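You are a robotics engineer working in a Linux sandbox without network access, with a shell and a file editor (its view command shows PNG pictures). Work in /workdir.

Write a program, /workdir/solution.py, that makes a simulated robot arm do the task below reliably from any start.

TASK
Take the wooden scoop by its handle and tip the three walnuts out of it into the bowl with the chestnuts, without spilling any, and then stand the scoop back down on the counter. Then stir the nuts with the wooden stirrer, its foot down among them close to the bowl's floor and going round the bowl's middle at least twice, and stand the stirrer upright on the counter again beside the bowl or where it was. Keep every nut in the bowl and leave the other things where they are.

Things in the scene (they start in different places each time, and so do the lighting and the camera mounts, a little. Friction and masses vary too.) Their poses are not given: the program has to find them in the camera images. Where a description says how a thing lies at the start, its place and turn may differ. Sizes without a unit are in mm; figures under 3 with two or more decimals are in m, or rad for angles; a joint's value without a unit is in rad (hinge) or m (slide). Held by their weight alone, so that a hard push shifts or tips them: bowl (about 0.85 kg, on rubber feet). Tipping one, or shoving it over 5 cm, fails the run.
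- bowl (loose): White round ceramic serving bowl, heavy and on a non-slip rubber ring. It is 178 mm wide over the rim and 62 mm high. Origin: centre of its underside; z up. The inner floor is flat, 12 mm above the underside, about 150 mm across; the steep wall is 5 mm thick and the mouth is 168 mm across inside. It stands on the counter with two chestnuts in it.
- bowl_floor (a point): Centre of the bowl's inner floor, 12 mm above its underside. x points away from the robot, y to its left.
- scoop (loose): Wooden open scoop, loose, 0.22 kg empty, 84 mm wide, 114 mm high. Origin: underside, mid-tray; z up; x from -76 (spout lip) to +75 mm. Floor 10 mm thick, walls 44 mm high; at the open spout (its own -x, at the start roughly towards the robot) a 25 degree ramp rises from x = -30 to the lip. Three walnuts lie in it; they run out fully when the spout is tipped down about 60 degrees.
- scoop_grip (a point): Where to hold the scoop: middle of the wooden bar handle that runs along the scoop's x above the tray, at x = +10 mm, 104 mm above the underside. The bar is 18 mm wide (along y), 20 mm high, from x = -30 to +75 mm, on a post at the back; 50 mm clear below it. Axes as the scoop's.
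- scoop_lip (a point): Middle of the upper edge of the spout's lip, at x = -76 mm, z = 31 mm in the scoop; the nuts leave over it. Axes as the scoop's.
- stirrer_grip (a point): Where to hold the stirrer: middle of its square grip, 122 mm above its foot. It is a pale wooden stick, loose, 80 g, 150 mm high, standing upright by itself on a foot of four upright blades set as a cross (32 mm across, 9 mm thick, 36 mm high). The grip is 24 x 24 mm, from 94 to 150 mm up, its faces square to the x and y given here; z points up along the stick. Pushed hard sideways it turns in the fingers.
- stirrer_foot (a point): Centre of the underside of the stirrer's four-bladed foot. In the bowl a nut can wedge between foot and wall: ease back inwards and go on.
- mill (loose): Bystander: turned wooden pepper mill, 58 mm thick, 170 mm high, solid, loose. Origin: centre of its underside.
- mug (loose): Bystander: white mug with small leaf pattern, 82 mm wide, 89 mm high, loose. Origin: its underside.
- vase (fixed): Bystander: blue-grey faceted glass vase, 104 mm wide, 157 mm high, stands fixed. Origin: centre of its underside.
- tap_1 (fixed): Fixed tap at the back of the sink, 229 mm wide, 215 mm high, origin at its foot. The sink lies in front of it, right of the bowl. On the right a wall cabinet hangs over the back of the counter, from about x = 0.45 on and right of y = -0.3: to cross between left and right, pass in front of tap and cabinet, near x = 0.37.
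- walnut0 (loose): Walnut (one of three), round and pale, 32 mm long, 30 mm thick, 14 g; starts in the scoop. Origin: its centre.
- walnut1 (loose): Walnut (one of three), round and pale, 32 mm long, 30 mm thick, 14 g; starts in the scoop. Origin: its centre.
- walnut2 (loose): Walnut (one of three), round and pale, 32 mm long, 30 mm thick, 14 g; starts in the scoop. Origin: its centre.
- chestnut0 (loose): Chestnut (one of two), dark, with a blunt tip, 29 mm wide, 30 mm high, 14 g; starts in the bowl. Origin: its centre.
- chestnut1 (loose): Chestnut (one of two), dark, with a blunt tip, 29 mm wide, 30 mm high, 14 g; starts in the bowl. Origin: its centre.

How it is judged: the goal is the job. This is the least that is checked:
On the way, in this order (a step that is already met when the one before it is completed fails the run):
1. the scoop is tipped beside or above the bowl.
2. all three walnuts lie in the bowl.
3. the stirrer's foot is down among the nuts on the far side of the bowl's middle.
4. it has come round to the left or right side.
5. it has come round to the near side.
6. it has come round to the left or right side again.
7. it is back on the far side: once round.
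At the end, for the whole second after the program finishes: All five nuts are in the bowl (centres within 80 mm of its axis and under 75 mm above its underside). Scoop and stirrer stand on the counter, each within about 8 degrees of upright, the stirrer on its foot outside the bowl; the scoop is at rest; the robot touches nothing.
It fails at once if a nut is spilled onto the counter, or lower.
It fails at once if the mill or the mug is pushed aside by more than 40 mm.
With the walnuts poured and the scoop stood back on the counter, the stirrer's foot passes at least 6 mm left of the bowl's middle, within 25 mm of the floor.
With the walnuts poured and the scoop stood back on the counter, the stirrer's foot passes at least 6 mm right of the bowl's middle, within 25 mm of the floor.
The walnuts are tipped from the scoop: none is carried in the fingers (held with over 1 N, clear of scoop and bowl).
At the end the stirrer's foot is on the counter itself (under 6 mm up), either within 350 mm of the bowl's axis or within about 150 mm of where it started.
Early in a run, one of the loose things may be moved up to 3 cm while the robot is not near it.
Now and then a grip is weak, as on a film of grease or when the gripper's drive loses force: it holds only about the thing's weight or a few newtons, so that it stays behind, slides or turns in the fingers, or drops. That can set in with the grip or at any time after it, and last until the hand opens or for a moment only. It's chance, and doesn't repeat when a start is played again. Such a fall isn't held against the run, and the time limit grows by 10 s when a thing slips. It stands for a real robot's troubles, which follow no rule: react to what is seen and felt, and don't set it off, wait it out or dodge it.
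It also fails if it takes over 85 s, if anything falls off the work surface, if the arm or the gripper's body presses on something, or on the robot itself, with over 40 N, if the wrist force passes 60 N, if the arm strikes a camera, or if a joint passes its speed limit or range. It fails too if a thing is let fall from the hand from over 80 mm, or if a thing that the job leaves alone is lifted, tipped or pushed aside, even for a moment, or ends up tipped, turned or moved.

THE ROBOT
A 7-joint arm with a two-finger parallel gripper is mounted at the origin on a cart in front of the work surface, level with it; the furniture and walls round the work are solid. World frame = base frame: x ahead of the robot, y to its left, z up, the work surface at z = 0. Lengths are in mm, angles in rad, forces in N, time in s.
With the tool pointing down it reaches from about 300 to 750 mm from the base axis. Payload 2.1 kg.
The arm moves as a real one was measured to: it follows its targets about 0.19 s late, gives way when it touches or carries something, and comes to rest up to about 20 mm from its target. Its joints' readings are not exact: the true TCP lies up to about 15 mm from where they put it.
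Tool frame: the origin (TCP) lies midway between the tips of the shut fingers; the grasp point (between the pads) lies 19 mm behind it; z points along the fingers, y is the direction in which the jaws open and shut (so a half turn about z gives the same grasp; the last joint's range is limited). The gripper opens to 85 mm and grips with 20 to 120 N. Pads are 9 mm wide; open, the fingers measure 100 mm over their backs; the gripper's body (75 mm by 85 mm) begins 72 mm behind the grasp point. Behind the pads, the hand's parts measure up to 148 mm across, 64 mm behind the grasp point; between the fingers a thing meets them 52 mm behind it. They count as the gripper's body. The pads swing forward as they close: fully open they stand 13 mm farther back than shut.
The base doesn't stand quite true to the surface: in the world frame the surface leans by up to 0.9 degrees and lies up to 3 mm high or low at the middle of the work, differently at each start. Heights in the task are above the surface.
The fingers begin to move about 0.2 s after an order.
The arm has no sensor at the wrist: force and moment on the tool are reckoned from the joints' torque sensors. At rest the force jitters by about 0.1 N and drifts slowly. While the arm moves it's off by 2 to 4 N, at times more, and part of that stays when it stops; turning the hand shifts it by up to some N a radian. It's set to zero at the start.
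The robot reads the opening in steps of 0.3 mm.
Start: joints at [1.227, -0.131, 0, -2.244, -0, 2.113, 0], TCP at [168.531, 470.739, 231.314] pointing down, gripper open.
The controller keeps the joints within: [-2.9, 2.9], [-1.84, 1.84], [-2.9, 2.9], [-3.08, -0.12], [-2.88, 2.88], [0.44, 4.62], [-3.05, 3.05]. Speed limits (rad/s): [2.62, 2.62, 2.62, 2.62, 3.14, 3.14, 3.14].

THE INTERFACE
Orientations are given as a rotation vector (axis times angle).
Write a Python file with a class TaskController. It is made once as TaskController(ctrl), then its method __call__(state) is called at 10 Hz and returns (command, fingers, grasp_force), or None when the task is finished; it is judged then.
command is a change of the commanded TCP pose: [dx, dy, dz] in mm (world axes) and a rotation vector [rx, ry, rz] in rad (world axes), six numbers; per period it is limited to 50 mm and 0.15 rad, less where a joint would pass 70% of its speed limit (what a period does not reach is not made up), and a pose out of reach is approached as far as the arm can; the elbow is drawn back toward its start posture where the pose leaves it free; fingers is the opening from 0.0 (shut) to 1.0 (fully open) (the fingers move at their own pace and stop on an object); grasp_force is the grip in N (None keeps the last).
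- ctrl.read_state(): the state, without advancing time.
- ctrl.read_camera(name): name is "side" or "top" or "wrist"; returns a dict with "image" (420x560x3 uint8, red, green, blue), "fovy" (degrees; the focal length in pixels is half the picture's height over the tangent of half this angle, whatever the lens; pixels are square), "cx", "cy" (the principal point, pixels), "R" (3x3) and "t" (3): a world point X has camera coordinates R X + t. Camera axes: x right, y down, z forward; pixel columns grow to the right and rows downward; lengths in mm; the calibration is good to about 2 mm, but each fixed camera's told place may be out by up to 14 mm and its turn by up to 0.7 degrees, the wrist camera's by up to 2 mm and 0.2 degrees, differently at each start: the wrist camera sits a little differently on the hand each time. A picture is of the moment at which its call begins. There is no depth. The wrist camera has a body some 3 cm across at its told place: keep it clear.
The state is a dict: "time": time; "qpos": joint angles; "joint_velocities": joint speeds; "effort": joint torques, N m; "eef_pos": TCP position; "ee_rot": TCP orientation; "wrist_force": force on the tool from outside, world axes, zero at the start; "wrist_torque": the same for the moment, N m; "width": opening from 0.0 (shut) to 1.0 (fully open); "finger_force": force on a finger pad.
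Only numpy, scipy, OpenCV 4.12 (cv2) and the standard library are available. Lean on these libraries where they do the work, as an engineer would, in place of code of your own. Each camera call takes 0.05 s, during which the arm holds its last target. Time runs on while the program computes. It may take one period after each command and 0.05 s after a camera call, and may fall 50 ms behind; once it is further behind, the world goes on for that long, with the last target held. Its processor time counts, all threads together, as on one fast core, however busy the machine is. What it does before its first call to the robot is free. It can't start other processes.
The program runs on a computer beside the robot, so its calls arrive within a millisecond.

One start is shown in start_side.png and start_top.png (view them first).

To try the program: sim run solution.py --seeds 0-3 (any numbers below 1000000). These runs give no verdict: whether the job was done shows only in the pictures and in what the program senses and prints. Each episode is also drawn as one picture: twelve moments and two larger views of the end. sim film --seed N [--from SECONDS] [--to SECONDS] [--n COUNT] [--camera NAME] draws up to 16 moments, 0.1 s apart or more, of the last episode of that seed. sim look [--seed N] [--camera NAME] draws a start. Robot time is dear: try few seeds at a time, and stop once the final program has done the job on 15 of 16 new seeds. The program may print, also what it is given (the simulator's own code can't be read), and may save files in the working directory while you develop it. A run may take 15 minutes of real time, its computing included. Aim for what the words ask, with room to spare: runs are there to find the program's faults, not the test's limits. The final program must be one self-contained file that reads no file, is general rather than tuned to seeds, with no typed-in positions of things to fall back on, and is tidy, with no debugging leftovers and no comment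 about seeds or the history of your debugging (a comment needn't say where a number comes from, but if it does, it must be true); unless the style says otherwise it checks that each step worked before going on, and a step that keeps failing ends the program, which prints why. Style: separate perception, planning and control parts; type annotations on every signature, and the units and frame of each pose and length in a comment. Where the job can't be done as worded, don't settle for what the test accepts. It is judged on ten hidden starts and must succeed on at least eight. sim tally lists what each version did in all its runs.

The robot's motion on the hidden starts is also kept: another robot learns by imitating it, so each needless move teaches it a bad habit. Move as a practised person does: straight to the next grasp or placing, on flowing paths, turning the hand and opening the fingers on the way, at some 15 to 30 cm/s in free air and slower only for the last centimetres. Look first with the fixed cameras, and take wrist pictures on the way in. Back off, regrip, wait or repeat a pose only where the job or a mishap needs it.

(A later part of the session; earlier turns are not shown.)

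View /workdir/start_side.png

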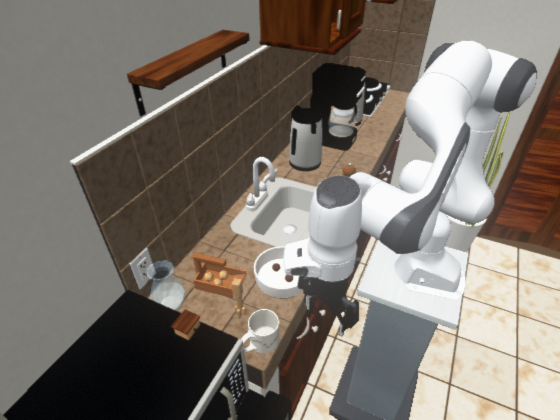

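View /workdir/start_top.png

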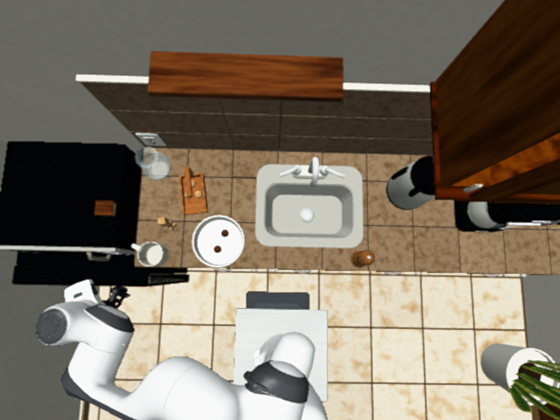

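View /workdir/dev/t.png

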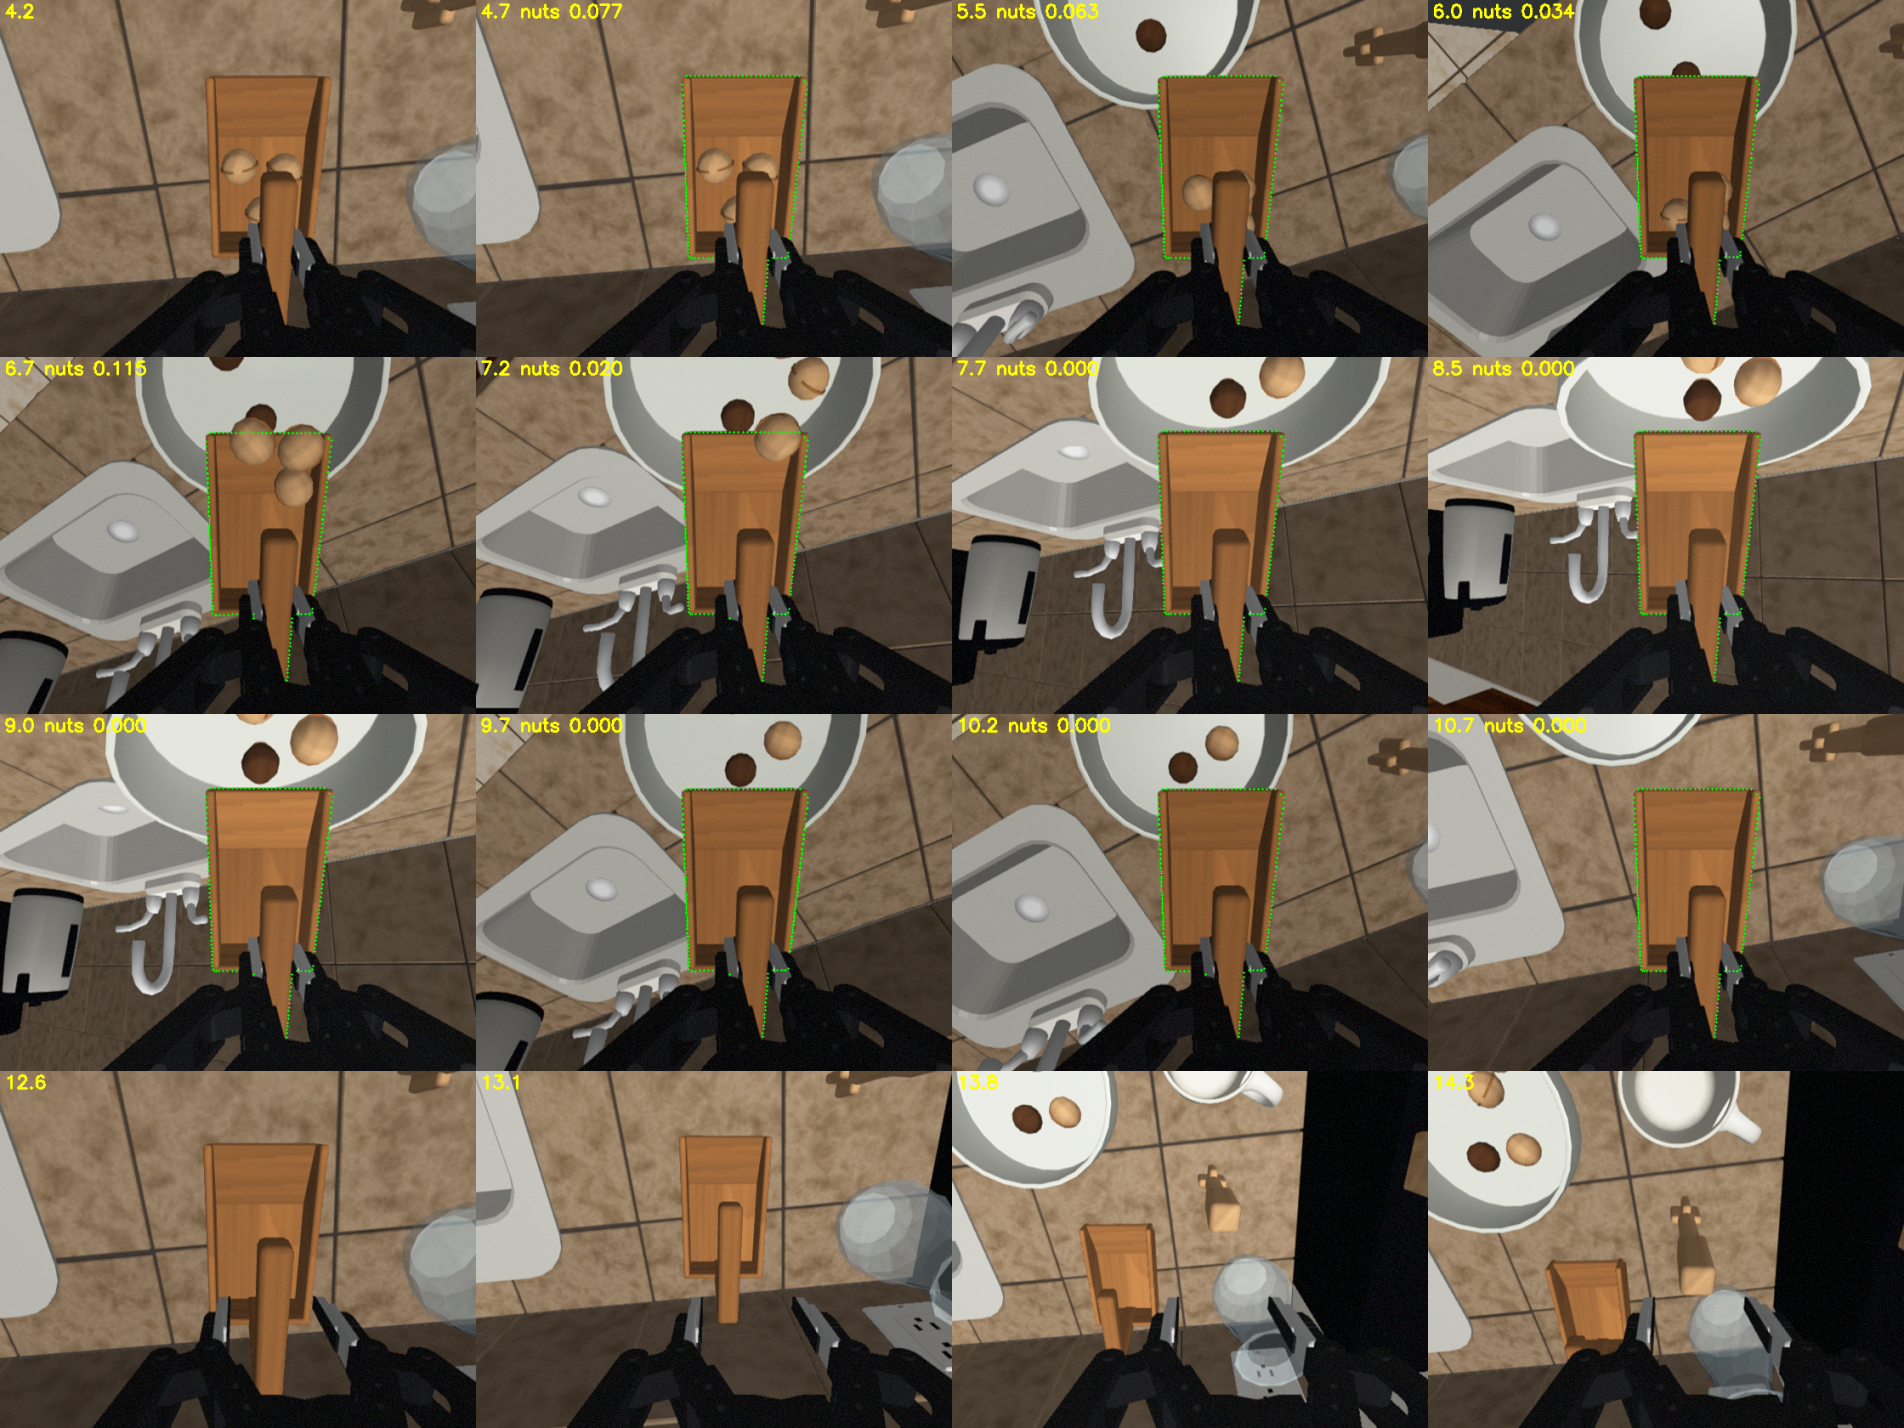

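```bash
cd /workdir; python3 dev/show.py "frames(0,15.4,25,12);table(0,14.4,18)"
```

View /workdir/dev/t.png

```text
14.46 take/travel              [506.8 409.1 156.4] off [-1.2 -1.8  3.5] F [ 2.8 -4.7 -0.1] w56.0 f0 qd0.2 c3 
14.56 take/settle              [507.8 409.0 144.4] off [-0.8 -1.6  3.0] F [ 2.1 -4.4  0.1] w56.0 f0 qd0.3 c2 
14.66 take/settle              [508.5 409.2 133.2] off [-0.4 -1.3  2.5] F [ 3.1 -4.0 -0.8] w56.0 f0 qd0.2 c0 
14.76 take/settle              [509.0 409.4 124.1] off [-0.1 -0.9  2.2] F [ 2.9 -3.8 -1.0] w56.0 f0 qd0.1 c1 
14.86 take/settle              [509.3 409.8 118.0] off [ 0.1 -0.6  2.0] F [ 3.1 -3.9 -0.1] w56.0 f0 qd0.1 c1 
14.96 take                     [509.4 410.3 114.5] off [ 0.1 -0.6  2.0] F [ 3.3 -3.7 -0.2] w56.0 f0 qd0.0 c0 
15.06 take                     [509.3 410.8 113.4] off [ 0.1 -0.6  2.0] F [ 3.0 -3.9  0.1] w56.0 f0 qd0.0 c1 
15.16 take                     [509.2 411.2 113.5] off [ 0.1 -0.6  2.0] F [ 2.7 -4.0  0.2] w56.0 f0 qd0.0 c4 
15.26 take                     [509.3 411.3 113.5] off [ 0.1 -0.6  2.0] F [ 2.7 -4.1  0.5] w42.7 f0 qd0.0 c1 
15.36 take                     [509.5 411.1 113.6] off [ 0.1 -0.6  2.0] F [ 2.8 -4.2  0.3] w27.9 f0 qd0.0 c3 
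15.46 take                     [510.0 411.1 113.9] off [ 0.1 -0.6  2.0] F [ 2.3 -4.5 -0.4] w22.2 f78 qd0.0 c2 
15.56 stir/carry/travel        [510.1 410.9 113.9] off [ 0.2 -0.2  1.7] F [ 2.4 -4.3  0.1] w22.2 f78 qd0.0 c25 obj [506.0 412.8  12.3] tilt 1
15.71 stir/carry/travel        [510.1 411.1 114.0] off [0.3 0.0 1.5] F [ 2.7 -4.1 -0.4] w22.2 f78 qd0.0 c1 obj [506.0 412.9  12.4] tilt 1
15.81 stir/carry/travel        [510.1 411.2 114.3] off [0.2 0.1 2.5] F [ 2.5 -4.3 -1.4] w22.2 f78 qd0.0 c28 obj [506.1 413.0  12.6] tilt 1
15.96 stir/carry/travel        [513.0 414.0 123.1] off [ 0.1 -0.0  3.2] F [ 2.7 -2.8 -1.6] w22.2 f78 qd0.1 c3 obj [510.0 416.8  21.4] tilt 2
16.06 stir/carry/travel        [515.2 414.2 138.3] off [-0.2 -0.1  4.1] F [ 2.9 -3.1 -2.7] w22.2 f78 qd0.5 c25 obj [512.7 416.9  36.6] tilt 2
16.21 stir/carry/travel        [517.4 412.1 177.2] off [-0.6 -0.3  4.6] F [ 3.6 -3.0  0.6] w22.2 f78 qd0.4 c1 obj [516.1 414.6  75.5] tilt 3
16.31 stir/carry/travel        [514.8 406.6 199.5] off [-1.7 -1.0  4.8] F [ 2.4 -2.8  1.2] w22.2 f78 qd0.5 c51 obj [513.9 409.1  97.8] tilt 3
16.46 stir/carry/travel        [504.4 387.6 217.5] off [-2.3 -1.5  4.7] F [ 3.9 -2.9  1.0] w22.2 f78 qd0.6 c1 obj [503.8 390.0 115.8] tilt 3
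16.56 stir/carry/travel        [491.9 367.1 218.0] off [-3.0 -2.1  4.6] F [ 4.1 -2.2  0.1] w22.2 f78 qd0.8 c72 obj [490.2 368.5 116.3] tilt 2
16.71 stir/carry/travel        [468.6 328.4 213.3] off [-3.4 -2.3  4.6] F [ 2.3 -3.0 -1.1] w22.2 f78 qd0.8 c1 obj [464.7 328.4 111.6] tilt 1
16.81 stir/carry/travel        [454.3 305.3 211.5] off [-3.9 -2.7  4.6] F [ 3.6 -3.3 -1.5] w22.2 f78 qd0.9 c26 obj [449.5 305.3 109.9] tilt 1
16.96 stir/carry/travel        [431.9 270.5 209.7] off [-4.3 -2.9  4.6] F [ 2.4 -6.2 -1.2] w22.2 f78 qd0.7 c0 obj [426.1 270.9 108.1] tilt 1
17.06 stir/carry/travel        [419.6 253.7 208.8] off [-4.7 -3.2  4.4] F [ 3.3 -3.9  1.0] w22.2 f78 qd0.6 c22 obj [413.8 254.6 107.3] tilt 0
17.21 stir/carry/travel        [405.5 237.6 202.0] off [-4.7 -3.3  4.0] F [ 2.1 -4.3 -0.2] w22.2 f78 qd0.4 c0 obj [400.1 239.2 100.5] tilt 0
17.31 stir/carry/travel        [401.0 234.6 194.2] off [-4.0 -3.2  3.2] F [ 2.4 -4.1  0.2] w22.2 f78 qd0.4 c78 obj [396.3 236.8  92.6] tilt 1
17.46 stir/carry/travel        [397.0 232.7 177.1] off [-3.2 -2.9  2.5] F [ 1.8 -5.9 -1.1] w22.2 f78 qd0.3 c3 obj [392.4 235.3  75.6] tilt 1
17.56 stir/carry/travel        [396.6 232.1 167.4] off [-1.7 -2.4  1.7] F [ 1.7 -5.5 -2.1] w22.2 f78 qd0.3 c23 obj [392.0 234.7  65.8] tilt 1
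17.71 stir/circle              [397.7 231.5 153.9] off [-1.7 -2.4  1.7] F [ 1.6 -3.9 -1.8] w22.2 f78 qd0.2 c0 obj [393.0 233.9  52.3] tilt 1
17.81 stir/circle              [399.0 231.8 146.9] off [-1.7 -2.4  1.7] F [ 1.6 -3.0 -0.8] w22.2 f78 qd0.2 c23 obj [394.4 234.0  45.3] tilt 1
17.96 stir/circle              [400.6 232.1 137.6] off [-1.7 -2.4  1.7] F [ 2.8 -3.3 -0.8] w22.2 f78 qd0.1 c0 obj [395.8 234.1  36.0] tilt 1
```

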